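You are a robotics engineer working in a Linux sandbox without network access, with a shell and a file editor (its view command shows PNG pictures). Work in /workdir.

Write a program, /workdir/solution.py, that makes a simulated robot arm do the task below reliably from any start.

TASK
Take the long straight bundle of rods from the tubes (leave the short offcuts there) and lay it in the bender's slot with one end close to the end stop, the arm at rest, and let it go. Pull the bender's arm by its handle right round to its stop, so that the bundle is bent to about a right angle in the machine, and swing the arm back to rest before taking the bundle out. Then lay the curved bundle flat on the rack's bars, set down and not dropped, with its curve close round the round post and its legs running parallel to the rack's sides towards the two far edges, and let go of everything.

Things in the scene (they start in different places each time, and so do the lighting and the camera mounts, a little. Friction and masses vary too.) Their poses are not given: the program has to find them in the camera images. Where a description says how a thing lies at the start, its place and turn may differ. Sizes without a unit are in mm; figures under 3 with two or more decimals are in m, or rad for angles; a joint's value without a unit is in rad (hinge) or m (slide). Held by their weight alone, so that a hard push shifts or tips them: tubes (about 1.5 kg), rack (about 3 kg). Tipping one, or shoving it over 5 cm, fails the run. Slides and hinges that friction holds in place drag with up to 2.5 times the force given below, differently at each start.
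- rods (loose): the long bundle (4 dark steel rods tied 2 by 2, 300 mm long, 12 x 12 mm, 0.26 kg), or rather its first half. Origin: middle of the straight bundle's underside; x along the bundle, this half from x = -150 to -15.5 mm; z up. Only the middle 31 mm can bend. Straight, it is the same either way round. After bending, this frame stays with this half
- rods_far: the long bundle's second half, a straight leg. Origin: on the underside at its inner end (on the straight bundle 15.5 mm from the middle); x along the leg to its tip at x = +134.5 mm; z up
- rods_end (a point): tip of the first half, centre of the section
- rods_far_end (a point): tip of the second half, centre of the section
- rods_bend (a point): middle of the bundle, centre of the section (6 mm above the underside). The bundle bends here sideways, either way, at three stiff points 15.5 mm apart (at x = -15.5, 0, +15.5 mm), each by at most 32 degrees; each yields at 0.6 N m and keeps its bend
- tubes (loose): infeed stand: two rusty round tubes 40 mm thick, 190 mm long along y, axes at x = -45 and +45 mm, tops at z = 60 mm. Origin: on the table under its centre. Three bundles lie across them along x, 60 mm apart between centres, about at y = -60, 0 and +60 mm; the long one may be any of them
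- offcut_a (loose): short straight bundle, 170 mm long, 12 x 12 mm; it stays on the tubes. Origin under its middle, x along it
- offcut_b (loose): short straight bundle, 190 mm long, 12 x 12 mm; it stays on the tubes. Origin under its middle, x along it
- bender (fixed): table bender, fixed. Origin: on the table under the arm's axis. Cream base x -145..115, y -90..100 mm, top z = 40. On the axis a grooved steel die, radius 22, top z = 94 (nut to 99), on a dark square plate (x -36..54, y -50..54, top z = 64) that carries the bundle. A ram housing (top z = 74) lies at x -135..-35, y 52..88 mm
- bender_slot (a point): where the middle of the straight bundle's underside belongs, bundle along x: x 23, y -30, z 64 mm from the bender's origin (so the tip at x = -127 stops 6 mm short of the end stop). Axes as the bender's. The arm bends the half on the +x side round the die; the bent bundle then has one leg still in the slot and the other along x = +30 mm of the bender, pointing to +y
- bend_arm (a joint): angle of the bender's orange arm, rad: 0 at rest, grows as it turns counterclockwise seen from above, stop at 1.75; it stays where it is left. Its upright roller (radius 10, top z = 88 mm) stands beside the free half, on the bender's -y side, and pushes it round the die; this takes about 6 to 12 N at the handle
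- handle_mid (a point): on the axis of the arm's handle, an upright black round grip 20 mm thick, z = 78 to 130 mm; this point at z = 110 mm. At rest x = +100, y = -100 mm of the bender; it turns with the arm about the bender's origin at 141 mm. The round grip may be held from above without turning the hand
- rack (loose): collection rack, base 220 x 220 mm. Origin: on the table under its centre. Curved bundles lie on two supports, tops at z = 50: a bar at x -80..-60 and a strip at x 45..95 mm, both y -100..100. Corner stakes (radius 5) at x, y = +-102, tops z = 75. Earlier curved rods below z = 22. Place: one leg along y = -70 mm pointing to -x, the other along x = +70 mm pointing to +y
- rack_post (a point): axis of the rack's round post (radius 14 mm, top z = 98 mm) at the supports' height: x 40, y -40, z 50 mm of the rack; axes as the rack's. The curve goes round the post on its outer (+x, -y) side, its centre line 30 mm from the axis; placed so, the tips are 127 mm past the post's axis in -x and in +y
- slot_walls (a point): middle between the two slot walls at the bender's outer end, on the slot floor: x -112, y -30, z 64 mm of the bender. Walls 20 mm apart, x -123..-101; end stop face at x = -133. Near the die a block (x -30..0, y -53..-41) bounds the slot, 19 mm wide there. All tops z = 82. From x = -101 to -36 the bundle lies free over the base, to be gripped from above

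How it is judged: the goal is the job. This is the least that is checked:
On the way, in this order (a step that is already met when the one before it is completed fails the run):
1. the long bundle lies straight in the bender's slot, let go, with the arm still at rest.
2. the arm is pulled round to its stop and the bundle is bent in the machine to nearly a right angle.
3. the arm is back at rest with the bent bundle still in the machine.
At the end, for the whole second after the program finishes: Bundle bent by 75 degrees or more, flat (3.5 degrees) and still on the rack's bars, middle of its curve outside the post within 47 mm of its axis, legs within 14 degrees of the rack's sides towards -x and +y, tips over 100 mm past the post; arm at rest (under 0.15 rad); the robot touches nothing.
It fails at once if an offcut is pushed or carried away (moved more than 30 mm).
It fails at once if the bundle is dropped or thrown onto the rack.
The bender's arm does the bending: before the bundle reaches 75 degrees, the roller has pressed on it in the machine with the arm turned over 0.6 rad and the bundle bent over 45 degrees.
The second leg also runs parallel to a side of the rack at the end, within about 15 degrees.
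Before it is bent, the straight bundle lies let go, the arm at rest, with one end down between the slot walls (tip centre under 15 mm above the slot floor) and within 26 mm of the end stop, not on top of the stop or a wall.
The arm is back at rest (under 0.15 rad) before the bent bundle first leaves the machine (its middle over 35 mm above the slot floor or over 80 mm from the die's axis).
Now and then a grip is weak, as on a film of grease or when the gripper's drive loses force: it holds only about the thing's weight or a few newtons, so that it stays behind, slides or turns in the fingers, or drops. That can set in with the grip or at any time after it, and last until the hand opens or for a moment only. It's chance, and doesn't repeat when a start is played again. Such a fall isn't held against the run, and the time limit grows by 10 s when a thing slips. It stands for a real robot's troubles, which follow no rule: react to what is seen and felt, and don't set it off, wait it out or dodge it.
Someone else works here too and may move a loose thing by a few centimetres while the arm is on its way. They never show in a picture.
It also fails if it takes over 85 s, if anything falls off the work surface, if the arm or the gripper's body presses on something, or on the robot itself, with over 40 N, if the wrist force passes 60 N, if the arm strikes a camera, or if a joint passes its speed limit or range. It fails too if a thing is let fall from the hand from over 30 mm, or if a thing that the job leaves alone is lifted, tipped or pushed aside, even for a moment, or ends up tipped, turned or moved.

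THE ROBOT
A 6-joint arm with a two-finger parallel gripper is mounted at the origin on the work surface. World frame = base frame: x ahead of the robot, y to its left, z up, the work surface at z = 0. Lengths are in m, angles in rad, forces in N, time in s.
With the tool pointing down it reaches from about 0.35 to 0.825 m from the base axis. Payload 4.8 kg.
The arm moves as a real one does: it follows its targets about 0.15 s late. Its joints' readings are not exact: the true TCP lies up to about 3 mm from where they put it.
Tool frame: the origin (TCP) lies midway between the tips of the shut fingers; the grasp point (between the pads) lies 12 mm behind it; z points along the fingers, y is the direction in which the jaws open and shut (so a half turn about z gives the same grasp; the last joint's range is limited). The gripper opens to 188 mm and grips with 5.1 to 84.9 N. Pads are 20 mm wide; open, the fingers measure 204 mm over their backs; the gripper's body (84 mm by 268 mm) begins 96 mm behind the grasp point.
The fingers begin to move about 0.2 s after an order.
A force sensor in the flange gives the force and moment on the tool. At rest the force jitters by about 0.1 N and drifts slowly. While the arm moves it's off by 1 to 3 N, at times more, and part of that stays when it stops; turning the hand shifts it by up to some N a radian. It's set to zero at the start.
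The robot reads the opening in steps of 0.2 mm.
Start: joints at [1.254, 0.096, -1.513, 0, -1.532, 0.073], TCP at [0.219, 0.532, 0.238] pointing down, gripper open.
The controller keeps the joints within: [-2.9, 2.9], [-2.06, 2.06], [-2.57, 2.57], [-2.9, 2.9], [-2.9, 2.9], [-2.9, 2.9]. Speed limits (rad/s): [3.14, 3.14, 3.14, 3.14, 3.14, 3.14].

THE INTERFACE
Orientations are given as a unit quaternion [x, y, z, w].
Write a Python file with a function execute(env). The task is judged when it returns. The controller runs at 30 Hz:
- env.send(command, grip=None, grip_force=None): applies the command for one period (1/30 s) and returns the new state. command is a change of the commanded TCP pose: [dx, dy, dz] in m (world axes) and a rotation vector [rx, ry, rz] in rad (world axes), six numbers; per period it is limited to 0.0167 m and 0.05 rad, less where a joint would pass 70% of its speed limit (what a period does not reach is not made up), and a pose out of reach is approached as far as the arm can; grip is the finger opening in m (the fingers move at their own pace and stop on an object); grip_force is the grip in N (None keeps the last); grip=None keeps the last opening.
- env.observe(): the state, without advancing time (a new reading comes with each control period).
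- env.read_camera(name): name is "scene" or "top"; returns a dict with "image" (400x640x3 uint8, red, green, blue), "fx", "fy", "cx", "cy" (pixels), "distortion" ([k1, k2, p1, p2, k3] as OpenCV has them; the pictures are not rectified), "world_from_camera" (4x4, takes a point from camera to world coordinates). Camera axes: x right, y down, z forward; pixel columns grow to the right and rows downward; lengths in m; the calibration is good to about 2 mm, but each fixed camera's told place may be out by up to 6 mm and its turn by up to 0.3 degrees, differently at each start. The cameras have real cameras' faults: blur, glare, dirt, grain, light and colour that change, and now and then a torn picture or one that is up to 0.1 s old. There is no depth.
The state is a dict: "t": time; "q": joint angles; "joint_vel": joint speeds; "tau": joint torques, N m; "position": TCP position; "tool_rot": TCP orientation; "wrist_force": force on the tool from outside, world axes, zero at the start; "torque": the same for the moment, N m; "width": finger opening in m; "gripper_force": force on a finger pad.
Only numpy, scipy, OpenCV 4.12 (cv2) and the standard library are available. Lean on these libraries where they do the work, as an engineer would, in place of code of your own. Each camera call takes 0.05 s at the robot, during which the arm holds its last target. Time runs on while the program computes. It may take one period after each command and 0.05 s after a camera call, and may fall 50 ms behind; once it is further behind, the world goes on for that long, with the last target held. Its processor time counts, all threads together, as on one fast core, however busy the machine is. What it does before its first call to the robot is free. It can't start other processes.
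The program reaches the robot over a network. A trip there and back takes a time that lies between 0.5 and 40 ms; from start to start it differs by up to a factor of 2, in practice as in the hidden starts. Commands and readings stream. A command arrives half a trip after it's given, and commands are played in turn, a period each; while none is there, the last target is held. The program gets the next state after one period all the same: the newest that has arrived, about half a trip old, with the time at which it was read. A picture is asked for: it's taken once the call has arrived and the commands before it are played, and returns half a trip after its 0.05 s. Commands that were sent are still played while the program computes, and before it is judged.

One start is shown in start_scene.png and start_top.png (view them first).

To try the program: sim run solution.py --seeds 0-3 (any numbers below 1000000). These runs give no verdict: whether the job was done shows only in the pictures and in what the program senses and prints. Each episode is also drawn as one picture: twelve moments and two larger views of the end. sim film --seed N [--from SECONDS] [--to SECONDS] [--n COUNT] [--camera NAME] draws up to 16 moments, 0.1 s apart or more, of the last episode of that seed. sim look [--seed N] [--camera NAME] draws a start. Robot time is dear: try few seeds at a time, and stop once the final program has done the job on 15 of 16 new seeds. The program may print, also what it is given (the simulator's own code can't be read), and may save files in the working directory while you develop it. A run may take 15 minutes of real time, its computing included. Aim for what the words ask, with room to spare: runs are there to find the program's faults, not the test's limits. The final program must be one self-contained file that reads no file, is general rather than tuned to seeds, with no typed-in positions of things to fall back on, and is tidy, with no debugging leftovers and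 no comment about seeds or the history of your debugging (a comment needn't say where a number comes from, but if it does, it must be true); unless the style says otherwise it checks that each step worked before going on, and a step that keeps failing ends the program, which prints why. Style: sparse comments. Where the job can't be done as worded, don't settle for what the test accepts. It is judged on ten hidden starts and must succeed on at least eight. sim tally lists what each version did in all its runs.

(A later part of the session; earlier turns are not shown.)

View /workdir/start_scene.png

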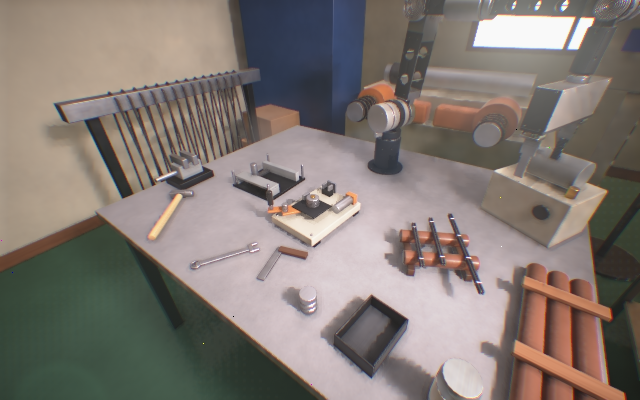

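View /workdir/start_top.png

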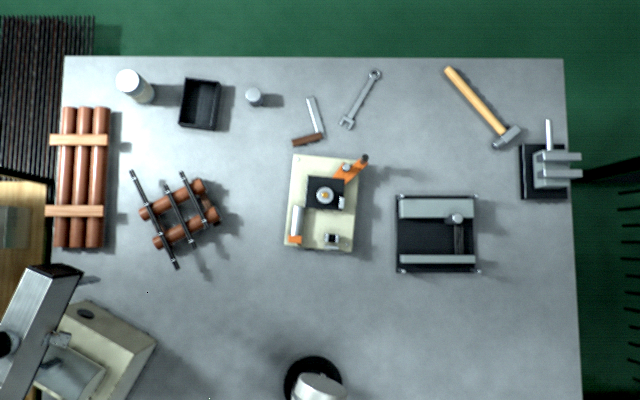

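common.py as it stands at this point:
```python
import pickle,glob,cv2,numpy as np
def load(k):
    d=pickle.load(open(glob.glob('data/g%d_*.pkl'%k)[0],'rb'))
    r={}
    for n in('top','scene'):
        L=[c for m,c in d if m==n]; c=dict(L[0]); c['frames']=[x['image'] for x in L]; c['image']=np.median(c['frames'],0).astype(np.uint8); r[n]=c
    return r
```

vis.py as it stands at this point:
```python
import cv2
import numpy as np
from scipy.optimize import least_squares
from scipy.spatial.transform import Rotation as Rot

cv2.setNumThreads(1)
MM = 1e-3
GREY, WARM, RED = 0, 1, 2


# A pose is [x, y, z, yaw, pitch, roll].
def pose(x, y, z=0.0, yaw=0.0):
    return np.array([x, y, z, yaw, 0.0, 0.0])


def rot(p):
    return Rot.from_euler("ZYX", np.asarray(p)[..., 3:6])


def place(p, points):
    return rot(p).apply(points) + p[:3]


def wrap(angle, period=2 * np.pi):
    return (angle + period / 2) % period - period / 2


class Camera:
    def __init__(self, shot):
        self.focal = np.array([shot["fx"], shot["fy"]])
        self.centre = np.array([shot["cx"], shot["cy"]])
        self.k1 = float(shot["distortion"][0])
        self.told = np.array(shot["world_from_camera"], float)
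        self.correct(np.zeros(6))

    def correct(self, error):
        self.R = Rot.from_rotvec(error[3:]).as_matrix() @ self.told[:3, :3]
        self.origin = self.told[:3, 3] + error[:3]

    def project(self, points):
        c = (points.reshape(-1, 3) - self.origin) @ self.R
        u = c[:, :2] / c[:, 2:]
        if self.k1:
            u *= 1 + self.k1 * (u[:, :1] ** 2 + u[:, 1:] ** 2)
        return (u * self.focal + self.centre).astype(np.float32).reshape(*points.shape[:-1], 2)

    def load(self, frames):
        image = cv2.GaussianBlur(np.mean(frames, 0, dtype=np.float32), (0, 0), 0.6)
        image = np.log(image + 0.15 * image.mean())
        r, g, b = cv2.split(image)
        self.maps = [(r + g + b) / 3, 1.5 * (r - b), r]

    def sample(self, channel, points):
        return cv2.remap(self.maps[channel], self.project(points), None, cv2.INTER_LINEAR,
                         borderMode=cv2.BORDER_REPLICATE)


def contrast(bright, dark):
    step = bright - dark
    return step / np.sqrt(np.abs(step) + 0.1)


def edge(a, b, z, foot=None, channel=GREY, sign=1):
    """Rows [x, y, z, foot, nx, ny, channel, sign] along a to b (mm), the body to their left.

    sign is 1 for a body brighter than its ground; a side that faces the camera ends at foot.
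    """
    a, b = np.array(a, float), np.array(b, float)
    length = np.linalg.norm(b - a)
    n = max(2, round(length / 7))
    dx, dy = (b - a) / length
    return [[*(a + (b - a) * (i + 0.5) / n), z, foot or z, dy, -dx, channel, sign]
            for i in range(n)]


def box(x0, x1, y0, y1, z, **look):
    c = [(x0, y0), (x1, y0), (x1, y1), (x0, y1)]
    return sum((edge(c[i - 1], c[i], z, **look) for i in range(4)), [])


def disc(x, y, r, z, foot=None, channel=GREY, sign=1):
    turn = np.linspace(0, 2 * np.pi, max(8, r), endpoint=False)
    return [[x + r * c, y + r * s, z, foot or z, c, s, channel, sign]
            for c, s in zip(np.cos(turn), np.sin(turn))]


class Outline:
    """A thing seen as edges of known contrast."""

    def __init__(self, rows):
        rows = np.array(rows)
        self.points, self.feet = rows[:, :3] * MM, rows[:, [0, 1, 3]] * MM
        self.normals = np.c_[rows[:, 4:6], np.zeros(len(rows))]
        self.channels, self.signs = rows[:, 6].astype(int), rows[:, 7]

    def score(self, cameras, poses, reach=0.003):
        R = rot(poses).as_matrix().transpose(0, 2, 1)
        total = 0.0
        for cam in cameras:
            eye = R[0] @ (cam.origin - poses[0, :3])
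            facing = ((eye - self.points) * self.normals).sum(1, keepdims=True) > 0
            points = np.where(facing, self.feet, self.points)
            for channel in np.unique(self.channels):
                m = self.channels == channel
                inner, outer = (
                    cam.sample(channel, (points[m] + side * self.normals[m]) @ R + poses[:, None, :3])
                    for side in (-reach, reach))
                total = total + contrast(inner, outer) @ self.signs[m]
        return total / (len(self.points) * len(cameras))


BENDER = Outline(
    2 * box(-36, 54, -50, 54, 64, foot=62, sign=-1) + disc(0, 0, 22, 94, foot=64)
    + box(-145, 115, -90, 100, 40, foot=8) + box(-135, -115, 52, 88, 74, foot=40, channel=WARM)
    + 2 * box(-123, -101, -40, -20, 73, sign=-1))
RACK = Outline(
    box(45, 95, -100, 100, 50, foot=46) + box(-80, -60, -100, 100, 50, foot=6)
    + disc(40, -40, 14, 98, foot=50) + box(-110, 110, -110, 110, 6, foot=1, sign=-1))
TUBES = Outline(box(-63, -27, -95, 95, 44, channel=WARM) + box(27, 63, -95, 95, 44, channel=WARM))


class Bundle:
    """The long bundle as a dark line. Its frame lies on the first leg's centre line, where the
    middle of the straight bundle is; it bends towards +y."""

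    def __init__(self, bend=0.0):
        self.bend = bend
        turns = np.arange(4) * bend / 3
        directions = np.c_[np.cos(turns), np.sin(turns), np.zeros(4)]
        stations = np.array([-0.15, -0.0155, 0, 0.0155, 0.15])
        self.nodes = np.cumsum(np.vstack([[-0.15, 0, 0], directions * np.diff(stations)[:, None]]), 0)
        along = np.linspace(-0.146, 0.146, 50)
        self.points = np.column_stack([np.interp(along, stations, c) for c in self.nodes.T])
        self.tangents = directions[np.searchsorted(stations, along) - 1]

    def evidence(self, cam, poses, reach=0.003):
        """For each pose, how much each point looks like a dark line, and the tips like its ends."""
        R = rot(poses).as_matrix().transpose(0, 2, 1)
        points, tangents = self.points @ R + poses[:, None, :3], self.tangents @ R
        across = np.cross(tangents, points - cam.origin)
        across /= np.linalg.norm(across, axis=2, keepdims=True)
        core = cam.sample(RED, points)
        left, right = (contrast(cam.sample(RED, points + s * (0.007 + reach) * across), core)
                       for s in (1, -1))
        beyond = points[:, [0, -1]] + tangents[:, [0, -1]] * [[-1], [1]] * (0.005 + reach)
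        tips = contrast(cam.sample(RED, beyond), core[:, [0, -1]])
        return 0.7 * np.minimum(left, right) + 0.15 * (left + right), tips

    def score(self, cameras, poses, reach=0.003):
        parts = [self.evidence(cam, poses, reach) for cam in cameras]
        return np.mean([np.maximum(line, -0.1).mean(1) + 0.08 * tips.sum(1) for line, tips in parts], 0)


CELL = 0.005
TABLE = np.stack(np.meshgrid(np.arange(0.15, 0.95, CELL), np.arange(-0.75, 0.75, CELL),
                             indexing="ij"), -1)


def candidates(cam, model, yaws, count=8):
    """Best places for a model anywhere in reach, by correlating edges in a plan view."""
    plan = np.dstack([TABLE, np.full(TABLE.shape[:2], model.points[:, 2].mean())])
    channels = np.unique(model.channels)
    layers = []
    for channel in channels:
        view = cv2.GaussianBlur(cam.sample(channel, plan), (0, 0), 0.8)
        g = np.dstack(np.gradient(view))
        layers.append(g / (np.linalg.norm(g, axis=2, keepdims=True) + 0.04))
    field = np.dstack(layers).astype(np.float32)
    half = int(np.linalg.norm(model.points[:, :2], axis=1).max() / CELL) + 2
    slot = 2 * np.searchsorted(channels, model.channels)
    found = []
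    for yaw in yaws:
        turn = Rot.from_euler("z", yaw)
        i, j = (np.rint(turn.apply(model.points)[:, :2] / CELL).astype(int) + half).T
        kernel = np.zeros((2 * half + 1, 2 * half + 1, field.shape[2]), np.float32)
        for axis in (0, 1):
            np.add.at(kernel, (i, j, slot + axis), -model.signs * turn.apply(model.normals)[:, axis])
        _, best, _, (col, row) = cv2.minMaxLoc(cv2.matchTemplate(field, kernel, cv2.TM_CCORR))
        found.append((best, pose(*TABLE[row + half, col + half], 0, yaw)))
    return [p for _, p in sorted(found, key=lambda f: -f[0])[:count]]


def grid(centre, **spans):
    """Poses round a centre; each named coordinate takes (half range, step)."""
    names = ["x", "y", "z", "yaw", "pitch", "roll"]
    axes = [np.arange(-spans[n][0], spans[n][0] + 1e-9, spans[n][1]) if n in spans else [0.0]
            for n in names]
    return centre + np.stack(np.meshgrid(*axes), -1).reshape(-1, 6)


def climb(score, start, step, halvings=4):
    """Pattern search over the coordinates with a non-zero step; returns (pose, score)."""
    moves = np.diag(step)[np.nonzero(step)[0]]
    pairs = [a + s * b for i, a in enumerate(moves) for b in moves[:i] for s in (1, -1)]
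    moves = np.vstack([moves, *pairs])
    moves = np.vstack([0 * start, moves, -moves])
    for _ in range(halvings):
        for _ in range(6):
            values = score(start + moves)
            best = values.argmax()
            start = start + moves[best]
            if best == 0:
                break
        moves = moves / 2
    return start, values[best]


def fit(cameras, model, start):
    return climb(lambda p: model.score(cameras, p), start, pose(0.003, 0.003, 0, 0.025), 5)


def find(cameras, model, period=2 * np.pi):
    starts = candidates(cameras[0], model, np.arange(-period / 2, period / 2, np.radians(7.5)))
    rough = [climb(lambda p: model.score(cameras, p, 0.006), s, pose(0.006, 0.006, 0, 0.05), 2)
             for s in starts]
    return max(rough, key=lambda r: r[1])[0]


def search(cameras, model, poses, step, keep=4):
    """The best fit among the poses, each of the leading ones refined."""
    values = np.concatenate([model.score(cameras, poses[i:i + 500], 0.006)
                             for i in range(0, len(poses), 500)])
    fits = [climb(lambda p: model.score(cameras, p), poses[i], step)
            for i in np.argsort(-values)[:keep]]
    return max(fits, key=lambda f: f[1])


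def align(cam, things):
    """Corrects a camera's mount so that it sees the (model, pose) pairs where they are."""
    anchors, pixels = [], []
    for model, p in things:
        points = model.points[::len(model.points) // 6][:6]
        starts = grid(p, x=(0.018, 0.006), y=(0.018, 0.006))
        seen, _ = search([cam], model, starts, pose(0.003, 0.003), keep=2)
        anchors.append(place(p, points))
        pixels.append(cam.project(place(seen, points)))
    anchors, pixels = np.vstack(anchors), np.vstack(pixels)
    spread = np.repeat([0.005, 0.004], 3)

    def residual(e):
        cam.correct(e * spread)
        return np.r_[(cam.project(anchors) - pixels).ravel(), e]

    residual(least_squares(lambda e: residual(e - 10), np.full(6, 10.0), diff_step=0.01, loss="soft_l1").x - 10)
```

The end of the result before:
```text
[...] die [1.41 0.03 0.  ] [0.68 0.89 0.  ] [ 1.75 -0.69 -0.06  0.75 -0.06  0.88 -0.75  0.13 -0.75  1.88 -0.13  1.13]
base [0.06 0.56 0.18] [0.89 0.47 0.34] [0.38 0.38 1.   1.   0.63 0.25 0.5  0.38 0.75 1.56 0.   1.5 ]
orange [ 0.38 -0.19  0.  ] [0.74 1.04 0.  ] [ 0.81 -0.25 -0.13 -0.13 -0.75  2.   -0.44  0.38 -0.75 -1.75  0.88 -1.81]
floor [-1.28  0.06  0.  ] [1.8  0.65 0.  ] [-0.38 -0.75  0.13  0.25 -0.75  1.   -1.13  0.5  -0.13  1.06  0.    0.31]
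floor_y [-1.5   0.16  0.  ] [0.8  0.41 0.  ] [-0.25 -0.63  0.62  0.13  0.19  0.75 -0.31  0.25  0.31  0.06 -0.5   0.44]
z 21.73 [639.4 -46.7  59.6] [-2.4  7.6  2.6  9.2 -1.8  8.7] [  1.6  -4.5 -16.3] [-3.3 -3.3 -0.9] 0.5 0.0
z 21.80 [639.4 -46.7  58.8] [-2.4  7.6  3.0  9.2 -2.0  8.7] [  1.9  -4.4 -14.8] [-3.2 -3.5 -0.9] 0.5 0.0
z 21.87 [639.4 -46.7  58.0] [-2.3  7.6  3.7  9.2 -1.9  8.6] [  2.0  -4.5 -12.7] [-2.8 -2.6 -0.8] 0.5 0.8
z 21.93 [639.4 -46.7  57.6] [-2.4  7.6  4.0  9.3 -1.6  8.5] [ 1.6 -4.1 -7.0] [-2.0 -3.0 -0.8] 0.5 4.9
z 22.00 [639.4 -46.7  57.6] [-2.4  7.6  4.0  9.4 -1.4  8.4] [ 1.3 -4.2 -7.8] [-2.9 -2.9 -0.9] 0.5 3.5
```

```bash
cd /workdir; cat > solution.py <<'E'
"""Takes the long rod bundle from the tubes, bends it in the bender and lays it on the rack.

Things are found by fitting their known shapes to both cameras' pictures. The cameras are tied
to the robot by touching the bender. A pose is [x, y, z, yaw, pitch, roll]; shapes are in mm.
"""
import copy
from collections import deque

import cv2
import numpy as np
from scipy.optimize import least_squares
from scipy.spatial.transform import Rotation as Rot

cv2.setNumThreads(1)

MM = 1e-3
DT = 1 / 30
AXES = ("x", "y", "z", "yaw", "pitch", "roll")
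GREY, WARM, RED, NEW = range(4)
CARRY_Z = 0.15
TRIES = 4


class Failure(Exception):
    """The job cannot go on."""


class Setback(Exception):
    """A step went wrong and may be tried again."""


# ---------------------------------------------------------------- geometry

def pose(x=0.0, y=0.0, z=0.0, yaw=0.0, pitch=0.0):
    return np.array([x, y, z, yaw, pitch, 0.0])


def rot(p):
    return Rot.from_euler("ZYX", p[..., 3:])


def place(p, points):
    return rot(p).apply(points) + p[:3]


def compose(a, b):
    return np.concatenate([place(a, b[..., :3]), (rot(a) * rot(b)).as_euler("ZYX")], -1)


def invert(p):
    back = rot(p).inv()
    return np.r_[-back.apply(p[:3]), back.as_euler("ZYX")]


def at_height(p, z):
    return pose(p[0], p[1], z, p[3])


def wrap(angle, period=2 * np.pi):
    return (angle + period / 2) % period - period / 2


def grid(centre, **spans):
    """Poses round a centre, in its axes; each named coordinate takes (half range, step)."""
    ticks = [np.arange(-spans[n][0], spans[n][0] + 1e-9, spans[n][1]) if n in spans else [0.0]
             for n in AXES]
    return compose(centre, np.stack(np.meshgrid(*ticks), -1).reshape(-1, 6))


# ---------------------------------------------------------------- cameras and shapes

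class Camera:
    def __init__(self, env, name):
        self.env, self.name = env, name
        shot = env.read_camera(name)
        self.focal = np.array([shot["fx"], shot["fy"]])
        self.centre = np.array([shot["cx"], shot["cy"]])
        self.k1 = float(shot["distortion"][0])
        self.told = np.array(shot["world_from_camera"], float)
        self.correct(np.zeros(6))
        self.empty = None

    def correct(self, error):
        self.R = Rot.from_rotvec(error[3:]).as_matrix() @ self.told[:3, :3]
        self.origin = self.told[:3, 3] + error[:3]

    def project(self, points):
        c = (points.reshape(-1, 3) - self.origin) @ self.R
        u = c[:, :2] / c[:, 2:]
        if self.k1:
            u *= 1 + self.k1 * (u[:, :1] ** 2 + u[:, 1:] ** 2)
        return (u * self.focal + self.centre).astype(np.float32).reshape(*points.shape[:-1], 2)

    def look(self):
        """Takes the median of three pictures and derives its log-brightness maps."""
        a, b, c = (self.env.read_camera(self.name)["image"] for _ in range(3))
        median = np.maximum(np.minimum(a, b), np.minimum(np.maximum(a, b), c))
        image = cv2.GaussianBlur(median.astype(np.float32), (0, 0), 0.6)
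        red, green, blue = cv2.split(cv2.log(image + np.float32(0.15 * image.mean() + 1)))
        new = red
        if self.empty is not None:
            change = red - self.empty
            new = 0.25 * red - np.abs(change - np.median(change[::8, ::8]))
        self.maps = [(red + green + blue) / 3, 1.5 * (red - blue), red, new]

    def remember_without(self, ends):
        """Keeps this view, with a line painted out, as the scene without the bundle."""
        mask = np.zeros(self.maps[RED].shape, np.uint8)
        cv2.line(mask, *np.rint(self.project(ends)).astype(int).tolist(), 1, 7)
        filled = cv2.inpaint(np.rint(self.maps[RED] * 40).astype(np.uint8), mask, 3, cv2.INPAINT_NS)
        self.empty = np.where(mask, filled / np.float32(40), self.maps[RED])

    def sample(self, channel, points):
        return cv2.remap(self.maps[channel], self.project(points), None, cv2.INTER_LINEAR,
                         borderMode=cv2.BORDER_REPLICATE)


def contrast(bright, dark):
    step = bright - dark
    return step / np.sqrt(np.abs(step) + 0.1)


def edge(a, b, z, foot=None, channel=GREY, sign=1):
    """Rows [x, y, z, foot, nx, ny, channel, sign] from a to b, the body on their left.

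    sign is 1 for a body brighter than its ground; a side that faces the camera ends at foot.
    """
    a, b = np.array(a, float), np.array(b, float)
    length = np.linalg.norm(b - a)
    n = max(2, round(length / 7))
    dx, dy = (b - a) / length
    return [[*(a + (b - a) * (i + 0.5) / n), z, foot or z, dy, -dx, channel, sign]
            for i in range(n)]


def box(x0, x1, y0, y1, z, **look):
    corners = [(x0, y0), (x1, y0), (x1, y1), (x0, y1)]
    return sum((edge(corners[i - 1], corners[i], z, **look) for i in range(4)), [])


def disc(x, y, r, z, foot=None, sign=1):
    turn = np.linspace(0, 2 * np.pi, r, endpoint=False)
    return [[x + r * c, y + r * s, z, foot or z, c, s, GREY, sign]
            for c, s in zip(np.cos(turn), np.sin(turn))]


class Outline:
    """A thing seen as edges of known contrast."""

    def __init__(self, rows):
        rows = np.array(rows)
        self.points, self.feet = rows[:, :3] * MM, rows[:, [0, 1, 3]] * MM
        self.normals = np.c_[rows[:, 4:6], np.zeros(len(rows))]
        self.channels, self.signs = rows[:, 6].astype(int), rows[:, 7]

    def score(self, cameras, poses, reach=0.003):
        R, shift = rot(poses).as_matrix().transpose(0, 2, 1), poses[:, None, :3]
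        total = 0.0
        for cam in cameras:
            eye = R[0] @ (cam.origin - poses[0, :3])
            facing = ((eye - self.points) * self.normals).sum(1, keepdims=True) > 0
            points = np.where(facing, self.feet, self.points)
            for channel in np.unique(self.channels):
                m = self.channels == channel
                inner, outer = (cam.sample(channel, (points[m] + d * self.normals[m]) @ R + shift)
                                for d in (-reach, reach))
                total = total + contrast(inner, outer) @ self.signs[m]
        return total / (len(self.points) * len(cameras))


class Bundle:
    """The long bundle, seen as a dark line. It bends towards +y; its origin lies on the first
    leg's centre line, where the middle of the straight bundle is."""

    STATIONS = np.array([-150, -15.5, 0, 15.5, 150]) * MM

    def __init__(self, bend=0.0, channel=NEW):
        self.bend, self.channel = bend, channel
        self.turns = np.arange(4) * bend / 3
        directions = np.c_[np.cos(self.turns), np.sin(self.turns), np.zeros(4)]
        links = directions * np.diff(self.STATIONS)[:, None]
        self.nodes = np.cumsum(np.vstack([[self.STATIONS[0], 0, 0], links]), 0)
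        frames = np.array([self.frame(s) for s in np.linspace(-0.146, 0.146, 50)])
        self.points, self.tangents = frames[:, :3], rot(frames).apply([1.0, 0, 0])

    def frame(self, station):
        """Pose on the centre line at a distance along it from the middle."""
        x, y = (np.interp(station, self.STATIONS, c) for c in self.nodes.T[:2])
        return pose(x, y, 0, self.turns[np.searchsorted(self.STATIONS, station) - 1])

    def seen_from(self, frame):
        other, back = copy.copy(self), invert(frame)
        other.points, other.tangents = place(back, self.points), rot(back).apply(self.tangents)
        return other

    def score(self, cameras, poses, reach=0.003):
        R = rot(poses).as_matrix().transpose(0, 2, 1)
        points, tangents = self.points @ R + poses[:, None, :3], self.tangents @ R
        beyond = points[:, [0, -1]] + tangents[:, [0, -1]] * [[-1], [1]] * (0.005 + reach)
        total = 0.0
        for cam in cameras:
            across = np.cross(tangents, points - cam.origin)
            across *= (0.007 + reach) / np.linalg.norm(across, axis=2, keepdims=True)
            core = cam.sample(self.channel, points)
            left, right = (contrast(cam.sample(self.channel, points + d), core)
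                           for d in (across, -across))
            line = 0.7 * np.minimum(left, right) + 0.15 * (left + right)
            tips = contrast(cam.sample(self.channel, beyond), core[:, [0, -1]])
            total = total + np.maximum(line, -0.1).mean(1) + 0.08 * tips.sum(1)
        return total / len(cameras)


BENDER = Outline(
    2 * box(-36, 54, -50, 54, 64, foot=62, sign=-1) + disc(0, 0, 22, 94, foot=64)
    + box(-145, 115, -90, 100, 40, foot=8) + box(-135, -115, 52, 88, 74, foot=40, channel=WARM)
    + 2 * box(-123, -101, -40, -20, 73, sign=-1))
LEVER = Outline(
    edge((45, -55), (92, -108), 56, channel=WARM) + edge((108, -92), (85, -65), 56, channel=WARM)
    + edge((80, -37), (54, -20), 56, channel=WARM) + disc(100, -100, 10, 130, foot=78, sign=-1))
RACK = Outline(
    box(45, 95, -100, 100, 50, foot=46) + box(-80, -60, -100, 100, 50, foot=6)
    + disc(40, -40, 14, 98, foot=50) + box(-110, 110, -110, 110, 6, foot=1, sign=-1))
TUBES = Outline(box(-63, -27, -95, 95, 44, channel=WARM) + box(27, 63, -95, 95, 44, channel=WARM))

# What the fingers must keep clear of: (x0, x1, y0, y1, radius round that, top).
BENDER_SOLIDS = [
    (-145, 115, -90, 100, 0, 40), (-36, 54, -50, 54, 0, 64), (0, 0, 0, 0, 22, 99),
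    (-30, 0, -53, -41, 0, 82), (-141, -101, -50, -10, 0, 82), (-135, -35, 52, 88, 0, 74),
    (65, 65, -50, -50, 25, 58), (90, 90, -88, -88, 20, 58), (80, 80, -50, -50, 10, 88),
    (100, 100, -100, -100, 10, 130)]
RACK_SOLIDS = [
    (-110, 110, -110, 110, 0, 8), (-80, 80, -85, -40, 0, 22), (-80, -60, -100, 100, 0, 50),
    (45, 95, -100, 100, 0, 50), (40, 40, -40, -40, 14, 98),
    *[(x, x, y, y, 5, 75) for x in (-102, 102) for y in (-102, 102)]]
TUBE_SOLIDS = [(-65, -25, -95, 95, 0, 60), (25, 65, -95, 95, 0, 60), (-80, 80, -85, 85, 0, 22)]


def tops(solids, points):
    """Height of the solids under each point."""
    s = np.array(solids) * MM
    outside = np.maximum(np.maximum(s[:, [0, 2]] - points[:, None, :2],
                                    points[:, None, :2] - s[:, [1, 3]]), 0)
    return np.where(np.linalg.norm(outside, axis=2) <= s[:, 4], s[:, 5], 0).max(1)


# ---------------------------------------------------------------- fitting

CELL = 0.005
PLAN = np.stack(np.meshgrid(np.arange(0.1, 1.0, CELL), np.arange(-0.75, 0.75, CELL),
                            indexing="ij"), -1)


def plan_view(cam, channel, z):
    view = cam.sample(channel, np.dstack([PLAN, np.full(PLAN.shape[:2], z)]))
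    return cv2.GaussianBlur(view, (0, 0), 0.8)


def correlate(field, points, stamps, yaws, count):
    """The best poses in a plan view for points that carry the values stamps(turn)."""
    found = []
    for yaw in yaws:
        turn = Rot.from_euler("z", yaw)
        cells = np.rint(turn.apply(points)[:, :2] / CELL).astype(int)
        corner = cells.min(0)
        kernel = np.zeros((*(cells.max(0) - corner + 1), field.shape[2]), np.float32)
        np.add.at(kernel, tuple((cells - corner).T), stamps(turn))
        _, best, _, (col, row) = cv2.minMaxLoc(cv2.matchTemplate(field, kernel, cv2.TM_CCORR))
        found.append((best, pose(*(PLAN[row, col] - corner * CELL), 0, yaw)))
    return [p for _, p in sorted(found, key=lambda f: -f[0])[:count]]


def climb(cameras, model, start, step, halvings=4, reach=0.003):
    """Pattern search along the start's axes that have a step; returns (pose, score)."""
    moves = np.diag(step)[np.nonzero(step)[0]]
    pairs = [a + s * b for i, a in enumerate(moves) for b in moves[:i] for s in (1, -1)]
    moves = np.vstack([np.zeros(6), moves, -moves, *pairs, *[-p for p in pairs]])
    for _ in range(halvings):
        for _ in range(6):
            poses = compose(start, moves)
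            values = model.score(cameras, poses, reach)
            start = poses[values.argmax()]
            if values.argmax() == 0:
                break
        moves = moves / 2
    return start, values.max()


def search(cameras, model, poses, step, keep=3):
    """The best fit among the poses, the leading ones refined; returns (pose, score)."""
    values = np.concatenate([model.score(cameras, poses[i:i + 200], 0.006)
                             for i in range(0, len(poses), 200)])
    fits = [climb(cameras, model, poses[i], step) for i in np.argsort(-values)[:keep]]
    return max(fits, key=lambda f: f[1])


def find(cam, model, period=2 * np.pi):
    """Finds a thing that stands anywhere on the table; returns (pose, score)."""
    channels = np.unique(model.channels)
    slopes = [np.dstack(np.gradient(plan_view(cam, c, model.points[:, 2].mean())))
              for c in channels]
    field = np.dstack([g / (np.linalg.norm(g, axis=2, keepdims=True) + 0.04) for g in slopes])

    def stamps(turn):
        inward = -model.signs[:, None] * turn.apply(model.normals)[:, :2]
        return np.hstack([inward * (model.channels == c)[:, None] for c in channels])

    yaws = np.arange(-period / 2, period / 2, np.radians(7.5))
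    rough = [climb([cam], model, p, pose(0.006, 0.006, 0, 0.05), 2, 0.006)
             for p in correlate(field, model.points, stamps, yaws, 6)]
    return climb([cam], model, max(rough, key=lambda r: r[1])[0], pose(0.003, 0.003, 0, 0.025), 5)


def find_fallen(cameras, model):
    """Finds the bundle lying or leaning anywhere; returns (pose, score)."""
    top = cameras[0]
    view = plan_view(top, model.channel, 0.04)
    ridges = cv2.morphologyEx(view, cv2.MORPH_BLACKHAT, np.ones((5, 5), np.uint8))
    yaws = np.arange(0, 2 * np.pi if model.bend else np.pi, np.radians(3))
    starts = correlate(np.minimum(ridges, 0.4)[..., None], model.points, lambda _: 1, yaws, 8)
    flat = [climb([top], model, at_height(p, 0.04), pose(0.006, 0.006, 0, 0.04), 3, 0.006)
            for p in starts]
    fits = []
    for p, _ in sorted(flat, key=lambda f: -f[1])[:3]:
        lean = (0.48, 0.06)
        tilts = grid(p, pitch=lean, roll=lean) if model.bend else grid(p, pitch=lean)
        poses = []
        for z in np.arange(0.006, 0.11, 0.008):
            along_ray = (p[:3] - top.origin) * (z - p[2]) / (p[2] - top.origin[2])
            poses.append(tilts + np.r_[along_ray, 0, 0, 0])
        poses = np.vstack(poses)
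        heights = (model.points @ rot(poses).as_matrix()[:, 2].T + poses[:, 2]).min(0)
        step = np.array([0.004, 0.004, 0.004, 0.03, 0.03, 0.03 * bool(model.bend)])
        fits.append(search(cameras, model, poses[heights > -0.002], step, 2))
    return max(fits, key=lambda f: f[1])


def align(cam, things):
    """Corrects a camera's mount so that it sees the (model, pose) pairs where they are."""
    anchors, pixels = [], []
    for model, p in things:
        points = model.points[::len(model.points) // 6][:6]
        starts = grid(p, x=(0.018, 0.006), y=(0.018, 0.006))
        seen, _ = search([cam], model, starts, pose(0.003, 0.003), 2)
        anchors.append(place(p, points))
        pixels.append(cam.project(place(seen, points)))
    anchors, pixels = np.vstack(anchors), np.vstack(pixels)
    spread = np.repeat([0.005, 0.004], 3)

    def residual(error):
        cam.correct(error * spread)
        return np.r_[(cam.project(anchors) - pixels).ravel(), error]

    def jacobian(error):
        return np.column_stack([(residual(error + d) - residual(error - d)) / 0.2
                                for d in 0.1 * np.eye(6)])

    cam.correct(least_squares(residual, np.zeros(6), jacobian, loss="soft_l1").x * spread)


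# ---------------------------------------------------------------- the robot

class Arm:
    """Moves the hand in the top camera's world. At zero angles the hand points down and the
    jaws move along y."""

    DOWN = Rot.from_euler("x", np.pi)

    def __init__(self, env):
        self.env = env
        self.state = env.observe()
        self.offset = np.zeros(3)
        self.target = self.sent = self.pose()
        self.trim = np.zeros(6)
        self.recent = deque([self.target], maxlen=8)
        self.trimming = True
        self.held_widths = None

    @property
    def force(self):
        return np.array(self.state["wrist_force"])

    @property
    def width(self):
        return self.state["width"]

    def pose(self):
        angles = (Rot.from_quat(self.state["tool_rot"]) * self.DOWN).as_euler("ZYX")
        return np.r_[self.state["position"] + self.offset, angles]

    def error(self):
        error = self.target - self.pose()
        error[3] = wrap(error[3])
        return error

    def shift_world(self, shift):
        """Adds a shift to all the hand's coordinates without moving it."""
        self.offset += shift
        self.target, self.sent = (p + pose(*shift) for p in (self.target, self.sent))

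    def step(self, target=None, **grip):
        """One period. Coordinates whose target has stood still have their error trimmed out."""
        if target is not None:
            self.target = np.array(target)
        self.recent.append(self.target)
        if self.trimming:
            error = self.error()
            still = np.ptp(self.recent, axis=0) < 1e-6
            off = np.abs(error) > np.repeat([0.0002, 0.001], 3)
            limit = np.repeat([0.02, 0.05], 3)
            self.trim = np.clip(self.trim + 0.11 * error * (still & off), -limit, limit)
        command = self.target + self.trim
        turn = (rot(command) * rot(self.sent).inv()).as_rotvec()
        self.state = self.env.send(np.r_[command[:3] - self.sent[:3], turn], **grip)
        self.sent = command
        if self.held_widths and not self.held_widths[0] < self.width < self.held_widths[1]:
            self.held_widths = None
            raise Setback("the grip was lost")

    def wait(self, seconds, **grip):
        for _ in range(round(seconds / DT)):
            self.step(**grip)

    def follow(self, path, seconds, until=None):
        """Runs smoothly along path(0..1); returns whether until() ended it early."""
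        n = max(1, int(np.ceil(seconds / DT)))
        for i in range(1, n + 1):
            self.step(path((1 - np.cos(np.pi * i / n)) / 2))
            if until and until():
                return True
        return False

    def move(self, goal, speed=0.45, until=None):
        start, delta = self.target, goal - self.target
        length, angle = np.linalg.norm(delta[:3]), np.linalg.norm(delta[3:])
        seconds = max(np.pi / 2 * max(length / speed, angle / 1.35), np.sqrt(max(3.3 * length, angle)))
        return self.follow(lambda u: start + u * delta, seconds, until)

    def settle(self, within=0.0006, seconds=1.5):
        tolerance, good = np.repeat([within, 6 * within], 3), 0
        for _ in range(round(seconds / DT)):
            self.step()
            good = good + 1 if (np.abs(self.error()) < tolerance).all() else 0
            if good == 3:
                break

    def rise(self, z, speed=0.45):
        if self.target[2] < z:
            self.move(np.r_[self.target[:2], z, self.target[3:]], speed)

    def travel(self, goal):
        """Goes to a pose over the things, swinging round the base on the way."""
        self.rise(CARRY_Z - 0.005)
        start, delta = self.target, goal - self.target
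        radii = [np.hypot(*p[:2]) for p in (start, goal)]
        bearings = [np.arctan2(p[1], p[0]) for p in (start, goal)]

        def path(u):
            r, b = np.interp(u, (0, 1), radii), np.interp(u, (0, 1), bearings)
            return np.r_[r * np.cos(b), r * np.sin(b), (start + u * delta)[2:]]

        length = np.linalg.norm(np.diff([path(u)[:3] for u in np.linspace(0, 1, 9)], axis=0), axis=1).sum()
        angle = np.linalg.norm(delta[3:])
        self.follow(path, max(np.pi / 2 * max(length / 0.45, angle / 1.35), np.sqrt(max(3.3 * length, angle))))

    def descend(self, goal, speed=0.06, limit=7.0):
        """Moves straight towards a pose; returns True, the pressure taken off, on a contact."""
        self.step()
        rest, twist = self.force[2], np.array(self.state["torque"])
        start, delta = self.target, goal - self.target
        n = max(1, int(np.ceil(np.linalg.norm(delta[:3]) / speed / DT)))
        hits = 0
        for i in range(1, n + 6):
            self.step(start + min(i / n, 1) * delta)
            hits = hits + 1 if self.force[2] - rest > limit else 0
            if hits == 2:
                self.step(np.r_[self.target[:2], self.pose()[2], self.target[3:]])
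                return True
        return False

    def close(self, force):
        """Shuts the jaws until they stop, the hand yielding along them; returns the opening."""
        self.trimming = False
        jaws, before = rot(self.target).apply([0.0, 1, 0]), self.error()[:3]
        widths = deque(maxlen=6)
        self.wait(0.3, grip=0.0, grip_force=force)
        for _ in range(45):
            give = (before - self.error()[:3]) @ jaws
            self.step(self.target + pose(*(0.25 * give * jaws)))
            widths.append(self.width)
            if len(widths) == widths.maxlen and np.ptp(widths) < 0.0005:
                break
        return self.width

    def open(self, width):
        self.held_widths = None
        for _ in range(40):
            self.step(grip=width, grip_force=40.0)
            if abs(self.width - width) < 0.0015:
                break
        self.trimming = True


def wrist_turn(p):
    """Roughly the last joint's angle for a hand pose."""
    return np.arctan2(p[1], p[0]) - p[3]


def reachable(p, period=2 * np.pi):
    """The same hand pose with its yaw chosen for the least turn of the last joint."""
    turn = wrist_turn(p)
    return p + pose(yaw=turn - wrap(turn, period))


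# ---------------------------------------------------------------- the job

class Job:
    def __init__(self, env):
        self.arm = Arm(env)
        self.cameras = [Camera(env, "top"), Camera(env, "scene")]
        self.lever_angle = 0.0

    def run(self):
        self.survey()
        self.repeat("touching the bender", self.calibrate)
        self.repeat("laying the bundle in the slot", self.load)
        self.repeat("bending the bundle", self.bend)
        self.repeat("laying the bundle on the rack", self.unload)

    def repeat(self, name, action):
        for _ in range(TRIES):
            try:
                return action()
            except Setback as reason:
                print(f"{self.arm.state['t']:.1f} s, {name}: {reason}")
        raise Failure(f"{name} failed {TRIES} times")

    def look(self):
        for cam in self.cameras:
            cam.look()

    def on_bender(self, x, y, z, yaw=0.0):
        return compose(self.bender, pose(x * MM, y * MM, z * MM, yaw))

    def survey(self):
        top, scene = self.cameras
        for _ in range(TRIES):
            self.look()
            fits = [find(top, BENDER), find(top, RACK), find(top, TUBES, np.pi)]
            self.bender, self.rack, self.tubes = (p for p, _ in fits)
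            self.bundle = Bundle(channel=RED)
            lanes = grid(at_height(self.tubes, 0.066), x=(0.03, 0.015), y=(0.084, 0.006), yaw=(0.12, 0.04))
            fits.append(search([top], self.bundle, lanes, pose(0.006, 0.002, 0, 0.02)))
            if min(score for _, score in fits) > 0.15:
                break
        else:
            raise Failure("the bender, the rack, the tubes and the bundle were not all seen")
        self.lying = fits[-1][0]
        align(scene, [(BENDER, self.bender), (RACK, self.rack), (self.bundle, self.lying)])
        for cam in self.cameras:
            cam.remember_without(place(self.lying, self.bundle.nodes[[0, -1]]))
        lane = place(invert(self.tubes), self.lying[:3])[1] / MM
        self.tube_solids = TUBE_SOLIDS + [(-110, 110, y - 10, y + 10, 0, 72)
                                          for y in (-60, 0, 60) if abs(y - lane) > 30]

    def feel_centre(self, spot, size):
        """Closes the jaws on a part of the bender; returns how far along them it lies from the spot."""
        arm = self.arm
        arm.settle(0.0015)
        if abs(arm.close(15.0) - size) > 0.006:
            arm.open(0.09)
            raise Setback("the jaws did not close on the part")
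        arm.wait(0.15)
        jaws = rot(spot).apply([0.0, 1, 0])
        return jaws * ((arm.pose() - spot)[:3] @ jaws)

    def calibrate(self):
        """Ties the robot to the cameras by gripping the die and the slot walls and touching the base."""
        arm = self.arm
        arm.step(grip=0.09)
        arm.rise(arm.target[2] + 0.03)
        die = reachable(self.on_bender(0, 0, 88), np.pi)
        across = die + pose(yaw=np.copysign(np.pi / 2, arm.target[3] - die[3]))
        arm.travel(at_height(across, 0.2))
        arm.move(at_height(across, 0.112))
        arm.settle(0.003)
        if arm.descend(across):
            raise Setback("a finger met the die")
        for spot in (across, die):
            arm.move(spot)
            arm.shift_world(-self.feel_centre(spot, 0.044))
            arm.open(0.076)
        walls = reachable(self.on_bender(-107, -30, 72), np.pi)
        arm.move(at_height(die, 0.115))
        arm.move(at_height(walls, 0.1))
        if arm.descend(walls, 0.08):
            raise Setback("a finger met the slot walls")
        miss = self.feel_centre(walls, 0.036)
        self.bender[3] -= rot(self.bender).inv().apply(miss)[1] / 0.107
        arm.open(0.06)
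        arm.move(at_height(arm.target, 0.048))
        arm.settle(0.002)
        if not arm.descend(at_height(arm.target, 0.03), 0.014, 3.0):
            raise Setback("the bender's base was not felt")
        arm.shift_world([0, 0, 0.04 - arm.pose()[2]])

    def clearance(self, frame, opening):
        """Height of what stands under the fingers of a hand at this frame."""
        x, y = np.meshgrid(np.linspace(-0.012, 0.012, 7), np.linspace(0.006, opening / 2 + 0.009, 6))
        side = np.c_[x.ravel(), y.ravel(), np.zeros(x.size)]
        points = place(frame, np.vstack([side, -side]))
        things = (self.bender, BENDER_SOLIDS), (self.rack, RACK_SOLIDS), (self.tubes, self.tube_solids)
        return max(tops(solids, place(invert(p), points)).max() for p, solids in things)

    def plan_grip(self, goal):
        """Chooses where to hold the bundle: (its frame there, fingertip depth, jaw opening)."""
        best, centre = None, self.bundle.points.mean(0)
        for station in np.r_[np.arange(-135, -29, 5), np.arange(10, 136, 5)] * MM:
            if self.bundle.bend and 0 < station < 0.03:
                continue
            local = self.bundle.frame(station)
            here, there = compose(self.lying, local), compose(goal, local)
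            room = there[2] - self.clearance(there, 0.02)
            for opening in (0.044, 0.028):
                depth = min(0.012, min(room, here[2] - self.clearance(here, opening)) - 0.002)
                cost = (np.linalg.norm(local[:3] - centre) - depth * (6 if self.bundle.bend else 2)
                        - 0.5 * opening + (depth < 0.0025) * (1 - 20 * depth)
                        + 5 * max(0, abs(np.hypot(*here[:2]) - 0.58) - 0.22))
                if best is None or cost < best[0]:
                    best = cost, local, max(depth, 0.002), opening
        local = best[1]
        flips = [local, local + pose(yaw=np.pi)]
        local = min(flips, key=lambda f: max(abs(wrap(wrist_turn(compose(p, f)))) for p in (self.lying, goal)))
        return local, best[2], best[3]

    def track_bundle(self, wide=True):
        """Follows the lying bundle in a new look; returns how far it has moved."""
        self.look()
        spans = dict(x=(0.045, 0.015), y=(0.05, 0.005), yaw=(0.3, 0.05)) if wide else {}
        if wide and self.bundle.bend:
            spans = dict(x=(0.042, 0.007), y=(0.042, 0.007), yaw=(0.24, 0.08))
        step = pose(0.004, 0.002, 0, 0.02)
        near = climb(self.cameras, self.bundle, self.lying, step)
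        far = search(self.cameras, self.bundle, grid(self.lying, **spans), step)
        seen, score = far if far[1] > 1.15 * near[1] else near
        moved = np.linalg.norm(place(seen, self.bundle.nodes) - place(self.lying, self.bundle.nodes), axis=1).max()
        print('track',round(moved*1e3,1),round(near[1],2),round(far[1],2))
        if moved > 0.007:
            self.lying = seen
        return moved

    def find_bundle(self):
        """Looks for the bundle everywhere, with the arm out of the way."""
        arm = self.arm
        arm.open(0.04)
        side = np.copysign(1, arm.target[1])
        arm.travel(reachable(pose(0.22, 0.36 * side, 0.3, arm.target[3]), np.pi))
        arm.wait(0.2)
        self.look()
        self.bundle = Bundle(self.bundle.bend)
        seen, score = find_fallen(self.cameras, self.bundle)
        print('found',seen,score)
        if score < 0.15:
            raise Setback("the bundle was not seen")
        self.lying = seen

    def pick(self, goal):
        """Grips and lifts the bundle; returns its frame at the grip and the fingertips' depth."""
        arm = self.arm
        if self.lying is None:
            self.find_bundle()
        for _ in range(TRIES):
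            if not self.bundle.bend and np.cos(self.lying[3] - goal[3]) < 0:
                self.lying = compose(self.lying, pose(yaw=np.pi))
            local, depth, opening = self.plan_grip(goal)
            print('grip',local,depth,opening)
            hand = reachable(compose(self.lying, local + pose(z=-depth)))
            above = compose(hand, pose(z=0.04))
            above[3] = hand[3]
            arm.step(grip=opening)
            arm.travel(at_height(above, CARRY_Z))
            arm.settle(0.004)
            if self.track_bundle() > 0.007:
                continue
            arm.move(above)
            arm.settle(0.002)
            if arm.descend(hand):
                self.lying = None
                raise Setback("a finger met something beside the bundle")
            arm.settle(0.001, 0.6)
            if self.track_bundle() < 0.012:
                break
        else:
            raise Setback("the bundle did not keep its place")
        self.lying = None
        if not 0.009 < arm.close(75.0) < 0.019:
            raise Setback("the jaws missed the bundle")
        arm.held_widths = (0.006, 1.0)
        arm.trimming = True
        arm.rise(CARRY_Z, 0.2)
        arm.move(at_height(arm.target, CARRY_Z))
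        return local, depth

    def look_in_hand(self, held, depth):
        """How far the bundle has slid along the pads and turned between them."""
        self.look()
        nominal = compose(self.arm.pose(), pose(z=depth))
        step = pose(0.004, 0, 0.002, 0, 0.02)
        near = climb(self.cameras, held, nominal, step)
        far = search(self.cameras, held, grid(nominal, x=(0.02, 0.01), pitch=(1.48, 0.04)), step)
        seen, _ = far if far[1] > 1.2 * near[1] + 0.03 else near
        change = compose(invert(nominal), seen)
        print('hand',round(self.arm.state['t'],1),(change*1e3).round(1),round(near[1],2),round(far[1],2),self.arm.width,self.arm.state['gripper_force'])
        return (change[0] if abs(change[0]) > 0.006 else 0.0), (change[4] if abs(change[4]) > 0.06 else 0.0)

    def transfer(self, goal, review=None):
        """Takes the bundle to the pose goal(), sets it down and lets go."""
        arm = self.arm
        local, depth = self.pick(goal())
        held = self.bundle.seen_from(local)
        held.channel = NEW

        def hand(slide=0.0, aside=0.0):
            return reachable(compose(compose(goal(), pose(y=aside)), local + pose(z=-depth))
                             ) - pose(*rot(compose(goal(), local)).apply([slide, 0, 0]))

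        arm.settle(0.004)
        _, pitch = self.look_in_hand(held, depth)
        for aside in (0.0, 0.0025, -0.0025):
            hang = -place(pose(pitch=pitch), held.points)[:, 2].min()
            arm.rise(CARRY_Z + hang)
            arm.travel(at_height(hand(), CARRY_Z + hang))
            arm.settle(0.003)
            slide, pitch = self.look_in_hand(held, depth)
            if review:
                review()
            if self.set_down(hand(slide, aside), held, pitch):
                break
        else:
            raise Failure("the bundle keeps landing on something")
        arm.trimming = False
        arm.open(0.021)
        self.lying = goal()

    def set_down(self, hand, held, pitch):
        """Lowers the hand to a pose; returns whether the bundle came to rest there.

        A bundle that has turned in the jaws lands on its low end and is laid over about it.
        """
        arm = self.arm
        low = held.points[place(pose(pitch=pitch), held.points)[:, 2].argmin(), 0]
        ahead = rot(hand).apply([1.0, 0, 0])

        def arc(angle):
            return hand + pose(*(ahead * low * (1 - np.cos(angle)))) + pose(z=abs(low * np.sin(angle)))

        landing = arc(pitch)
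        arm.move(at_height(landing, arm.target[2]))
        arm.move(landing + pose(z=0.052))
        arm.settle()
        if pitch:
            if arm.descend(landing + pose(z=0.003), 0.05, 15.0):
                return False
            rest = arm.force[2]
            if arm.follow(lambda u: arc(pitch * (1 - u)) + pose(z=0.004), 0.6 + 1.5 * abs(pitch),
                          lambda: arm.force[2] - rest > 25):
                return False
        elif arm.descend(hand + pose(z=0.005), 0.04, 5.0):
            print('early',arm.pose()[2]-hand[2])
            return False
        touched = arm.descend(hand - pose(z=0.007), 0.015, 4.0)
        print('down',touched,(arm.pose()-hand)*1e3)
        return arm.pose()[2] < hand[2] + 0.005

    def slot(self):
        return self.on_bender(24, -30.7, 70)

    def load(self):
        self.transfer(self.slot)
        self.arm.travel(at_height(self.at_handle(0.0), CARRY_Z))
        self.arm.settle(0.004)
        self.look()
        self.bundle = Bundle()
        starts = grid(self.slot(), x=(0.04, 0.008), y=(0.012, 0.004), yaw=(0.08, 0.04))
        seen, score = search(self.cameras, self.bundle, starts, pose(0.004, 0.002, 0.002, 0.02, 0.02))
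        tip, far_tip = place(compose(invert(self.bender), seen), self.bundle.nodes[[0, -1]]) / MM
        print('slot',tip,far_tip,score)
        if score < 0.15 or not -137 < tip[0] < -114 or abs(tip[1] + 30) > 9 or max(tip[2], far_tip[2]) > 81:
            self.lying = None
            raise Setback("the bundle does not lie right in the slot")

    def at_handle(self, angle):
        """The hand on the handle, its jaws along the pull."""
        bearing = angle - np.pi / 4
        halfway = self.on_bender(141, 0, 0, 0.09)
        hand = self.on_bender(141.4 * np.cos(bearing), 141.4 * np.sin(bearing), 98)
        hand[3] = reachable(halfway, np.pi)[3] + bearing - 0.09
        return hand

    def hand_angle(self):
        x, y, _ = place(invert(self.bender), self.arm.pose()[:3])
        return np.arctan2(y, x) + np.pi / 4

    def see_lever(self):
        turns = compose(self.bender, np.array([pose(yaw=a) for a in np.arange(0, 1.76, 0.025)]))
        seen, score = search(self.cameras, LEVER, turns, pose(yaw=0.015), 1)
        print('lever',wrap(seen[3]-self.bender[3]),score)
        return wrap(seen[3] - self.bender[3])

    def swing(self, start, stop):
        """Pulls the handle round until it is felt to stand at the stop."""
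        arm = self.arm
        sense = np.sign(stop - start)
        angle = stop - sense * min(0.05, abs(stop - start))
        rest = arm.force

        def strained():
            return np.linalg.norm(arm.force - rest) > 42

        jammed = arm.follow(lambda u: self.at_handle(start + u * (angle - start)),
                            0.5 + 1.6 * abs(stop - start), strained)
        seen = deque(maxlen=7)
        while not jammed and sense * (angle - stop) < 0.16:
            angle += sense * 0.2 * DT
            arm.step(self.at_handle(angle))
            seen.append(self.hand_angle())
            jammed = strained()
            if len(seen) == seen.maxlen and np.ptp(seen) < 0.006 and sense * (seen[-1] - stop) > -0.02:
                break
        reached = self.hand_angle()
        print('swing',reached,angle,arm.force-rest,arm.width)
        arm.move(self.at_handle(reached))
        arm.wait(0.15)
        if sense * (reached - stop) < -0.05:
            raise Setback("the bender's arm stuck short of its stop")

    def bend(self):
        arm = self.arm
        start = np.clip(self.see_lever(), 0, 1.75)
        start = 0.0 if start < 0.05 else start
        hand = self.at_handle(start)
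        try:
            arm.step(grip=0.05)
            arm.travel(at_height(hand, CARRY_Z))
            arm.settle(0.003)
            if arm.descend(hand, 0.09):
                raise Setback("a finger met the handle")
            if not 0.016 < arm.close(60.0) < 0.024:
                raise Setback("the jaws missed the handle")
            arm.held_widths = (0.012, 0.032)
            if not self.bundle.bend:
                self.swing(start, 1.75)
                self.bundle, start = Bundle(np.pi / 2), 1.75
            self.swing(start, 0.0)
        finally:
            arm.move(self.at_handle(self.hand_angle())) if arm.target[2] < 0.1 else None
            arm.open(0.05)
            arm.rise(CARRY_Z)
            arm.settle(0.004)
            self.look()
        if self.see_lever() > 0.08:
            raise Setback("the bender's arm is not back at rest")
        models = [Bundle(b) for b in np.radians(np.r_[0:75:15, 75:100:3])]
        starts = grid(self.slot(), x=(0.012, 0.004), y=(0.003, 0.003), yaw=(0.06, 0.03))
        self.bundle = max(models, key=lambda m: m.score(self.cameras, starts).max())
        self.lying, score = search(self.cameras, self.bundle, starts, pose(0.002, 0.002, 0, 0.015))
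        print('bent',np.degrees(self.bundle.bend),compose(invert(self.bender),self.lying)*1e3,score)
        if self.bundle.bend < np.radians(80):
            self.bundle = Bundle()
            raise Setback("the bundle is not bent far enough")

    def on_rack(self):
        """The bundle's pose with its curve round the post and both legs equally near parallel."""
        yaw = (np.pi / 2 - self.bundle.bend) / 2
        curve = pose(0.04 + 0.0225, -0.04 - 0.0225, 0.056, yaw)
        return compose(self.rack, compose(curve, pose(*-self.bundle.nodes[2])))

    def track_rack(self):
        starts = grid(self.rack, x=(0.056, 0.008), y=(0.056, 0.008), yaw=(0.24, 0.08))
        seen, score = search(self.cameras, RACK, starts, pose(0.003, 0.003, 0, 0.025))
        change = compose(invert(self.rack), seen)
        print('rack',change*1e3,score)
        if np.hypot(*change[:2]) > 0.004 or abs(change[3]) > 0.04:
            self.rack = seen

    def unload(self):
        self.transfer(self.on_rack, self.track_rack)
        self.arm.rise(0.2)
        self.arm.settle(0.004)
        self.look()
        starts = grid(self.on_rack(), x=(0.024, 0.006), y=(0.024, 0.006), yaw=(0.24, 0.06))
        seen, score = search(self.cameras, self.bundle, starts, np.repeat([0.003, 0.02], 3))
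        miss = place(seen, self.bundle.nodes) - place(self.on_rack(), self.bundle.nodes)
        print('final',(miss*1e3).round(),score)
        if score < 0.1 or np.linalg.norm(miss[2, :2]) > 0.012 or np.abs(miss).max() > 0.018:
            self.lying = None
            raise Setback("the bundle does not lie right on the rack")


def execute(env):
    try:
        Job(env).run()
        print("Done: the bent bundle lies on the rack.")
    except Failure as reason:
        print(f"Stopped: {reason}.")
E
cat > dev.py <<'E'
import sys,pickle,os,traceback; sys.path.insert(0,'/workdir'); sys.dont_write_bytecode=True
import numpy as np, solution as S
np.set_printoptions(suppress=True,linewidth=200,precision=3)
def execute(env,hook=None):
    log=[];looks=[]
    st=S.Arm.step
    def step(self,*a,**k):
        try: st(self,*a,**k)
        finally:
            f=sys._getframe(1);n=[]
            while f and len(n)<2 and f.f_code.co_name!='repeat':
                if f.f_code.co_name not in('follow',): n.append(f.f_code.co_name)
                f=f.f_back
            log.append(('/'.join(n[::-1]),self.target,self.pose(),self.state))
        if hook: hook(job,log)
    S.Arm.step=step
    class E:
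        def __getattr__(s,n): return getattr(env,n)
        def read_camera(s,n):
            c=env.read_camera(n); fr.append((n,c['image'])); return c
    fr=[]
    job=S.Job(E()); lk=job.look
    def look():
        fr.clear(); lk()
        looks.append(dict(t=job.arm.state['t'],who=sys._getframe(1).f_code.co_name,frames=list(fr),hand=job.arm.pose(),state={k:v for k,v in vars(job).items() if isinstance(v,np.ndarray)},bend=getattr(getattr(job,'bundle',0),'bend',0)))
    job.look=look
    try: job.run(); print('DONE')
    except S.Failure as e: print('FAIL',e)
    except Exception: print(traceback.format_exc())
    name='r%d'%(job.cameras[0].told[0,3]*1e6%10000); print(name,'offset',job.arm.offset*1e3,'t',job.arm.state['t'])
    cams=[{k:v for k,v in vars(c).items() if k not in('env','maps')} for c in job.cameras]
    pickle.dump((job.bender,log),open('/workdir/data/%s.pkl'%name,'wb'))
    pickle.dump((cams,looks),open('/workdir/data/%s_v.pkl'%name,'wb'))
E
cat > off.py <<'E'
from common import *; import solution as S, time
np.set_printoptions(suppress=True,linewidth=200,precision=3)
class Env:
    def __init__(s,k): s.d=load(k); s.i=0
    def read_camera(s,n): s.i+=1; c=dict(s.d[n]); c['image']=c['frames'][s.i%5]; return c
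    def observe(s): return dict(position=np.array([.22,.53,.24]),tool_rot=[.83,.555,0,0],t=0)
for k in range(12):
    j=S.Job(Env(k)); t=time.process_time(); j.survey(); t1=time.process_time(); g=j.plan_grip(j.slot()); t2=time.process_time(); j.track_bundle(); t3=time.process_time()
    print(k,'%.2f %.2f %.2f'%(t1-t,t2-t1,t3-t2),j.bender[[0,1,3]],j.rack[[0,1,3]],j.lying[[0,1,3]],g)
j.bundle=S.Bundle(1.6); j.lying=j.slot(); print(j.plan_grip(j.on_rack()))
E
OMP_NUM_THREADS=1 python3 off.py
```

```text
track 0.8 0.48 0.48
0 1.39 0.09 0.12 [0.601 0.117 0.1  ] [ 0.44  -0.422  0.014] [0.459 0.338 0.276] (array([0.01, 0.  , 0.  , 0.  , 0.  , 0.  ]), np.float64(0.003999999999999991), 0.044)
track 3.0 0.37 0.37
1 1.38 0.10 0.13 [ 0.601 -0.072 -0.122] [ 0.531 -0.384 -0.138] [0.428 0.432 0.521] (array([0.01, 0.  , 0.  , 0.  , 0.  , 0.  ]), np.float64(0.003999999999999991), 0.044)
track 2.0 0.47 0.47
2 1.36 0.09 0.13 [ 0.511 -0.007 -0.101] [ 0.544 -0.321 -0.092] [ 0.53   0.397 -0.085] (array([0.01, 0.  , 0.  , 0.  , 0.  , 0.  ]), np.float64(0.004000000000000005), 0.044)
track 0.6 0.47 0.47
3 1.51 0.09 0.13 [ 0.585  0.039 -0.06 ] [ 0.42   0.402 -0.081] [ 0.466 -0.322 -0.155] (array([0.01, 0.  , 0.  , 0.  , 0.  , 0.  ]), np.float64(0.003999999999999991), 0.044)
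track 1.0 0.46 0.46
4 1.29 0.05 0.08 [ 0.523 -0.087  0.014] [ 0.453 -0.324  0.006] [ 0.554  0.362 -0.38 ] (array([0.01, 0.  , 0.  , 0.  , 0.  , 0.  ]), np.float64(0.004000000000000005), 0.044)
track 0.9 0.49 0.49
5 1.07 0.07 0.12 [ 0.539  0.06  -0.106] [ 0.431 -0.394 -0.006] [ 0.541  0.334 -0.029] (array([0.01, 0.  , 0.  , 0.  , 0.  , 0.  ]), np.float64(0.004000000000000005), 0.044)
track 0.7 0.47 0.47
6 1.29 0.11 0.13 [ 0.567 -0.119 -0.022] [0.42  0.219 0.102] [ 0.537 -0.296  0.026] (array([0.01, 0.  , 0.  , 0.  , 0.  , 0.  ]), np.float64(0.004000000000000005), 0.044)
track 2.2 0.44 0.44
7 1.49 0.12 0.13 [0.512 0.069 0.065] [ 0.56   0.402 -0.072] [ 0.576 -0.229  0.224] (array([0.01, 0.  , 0.  , 0.  , 0.  , 0.  ]), np.float64(0.004000000000000005), 0.044)
track 1.5 0.44 0.44
8 1.26 0.07 0.10 [ 0.566 -0.1   -0.065] [ 0.48  -0.36  -0.056] [0.469 0.309 0.129] (array([0.01, 0.  , 0.  , 0.  , 0.  , 0.  ]), np.float64(0.004000000000000005), 0.044)
track 2.8 0.42 0.42
9 1.25 0.07 0.09 [ 0.549  0.049 -0.054] [0.412 0.316 0.081] [ 0.533 -0.313  0.039] (array([0.01, 0.  , 0.  , 0.  , 0.  , 0.  ]), np.float64(0.004000000000000005), 0.044)
track 1.0 0.46 0.46
10 1.55 0.11 0.14 [ 0.594  0.048 -0.091] [ 0.411 -0.242 -0.045] [0.512 0.392 0.024] (array([0.01, 0.  , 0.  , 0.  , 0.  , 0.  ]), np.float64(0.004000000000000005), 0.044)
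track 0.6 0.32 0.32
11 1.54 0.11 0.10 [ 0.554 -0.019 -0.05 ] [0.443 0.269 0.098] [ 0.497 -0.245 -0.008] (array([0.01, 0.  , 0.  , 0.  , 0.  , 0.  ]), np.float64(0.004000000000000005), 0.044)
(array([-0.075,  0.   ,  0.   ,  0.   ,  0.   ,  0.   ]), 0.012, 0.044)
```

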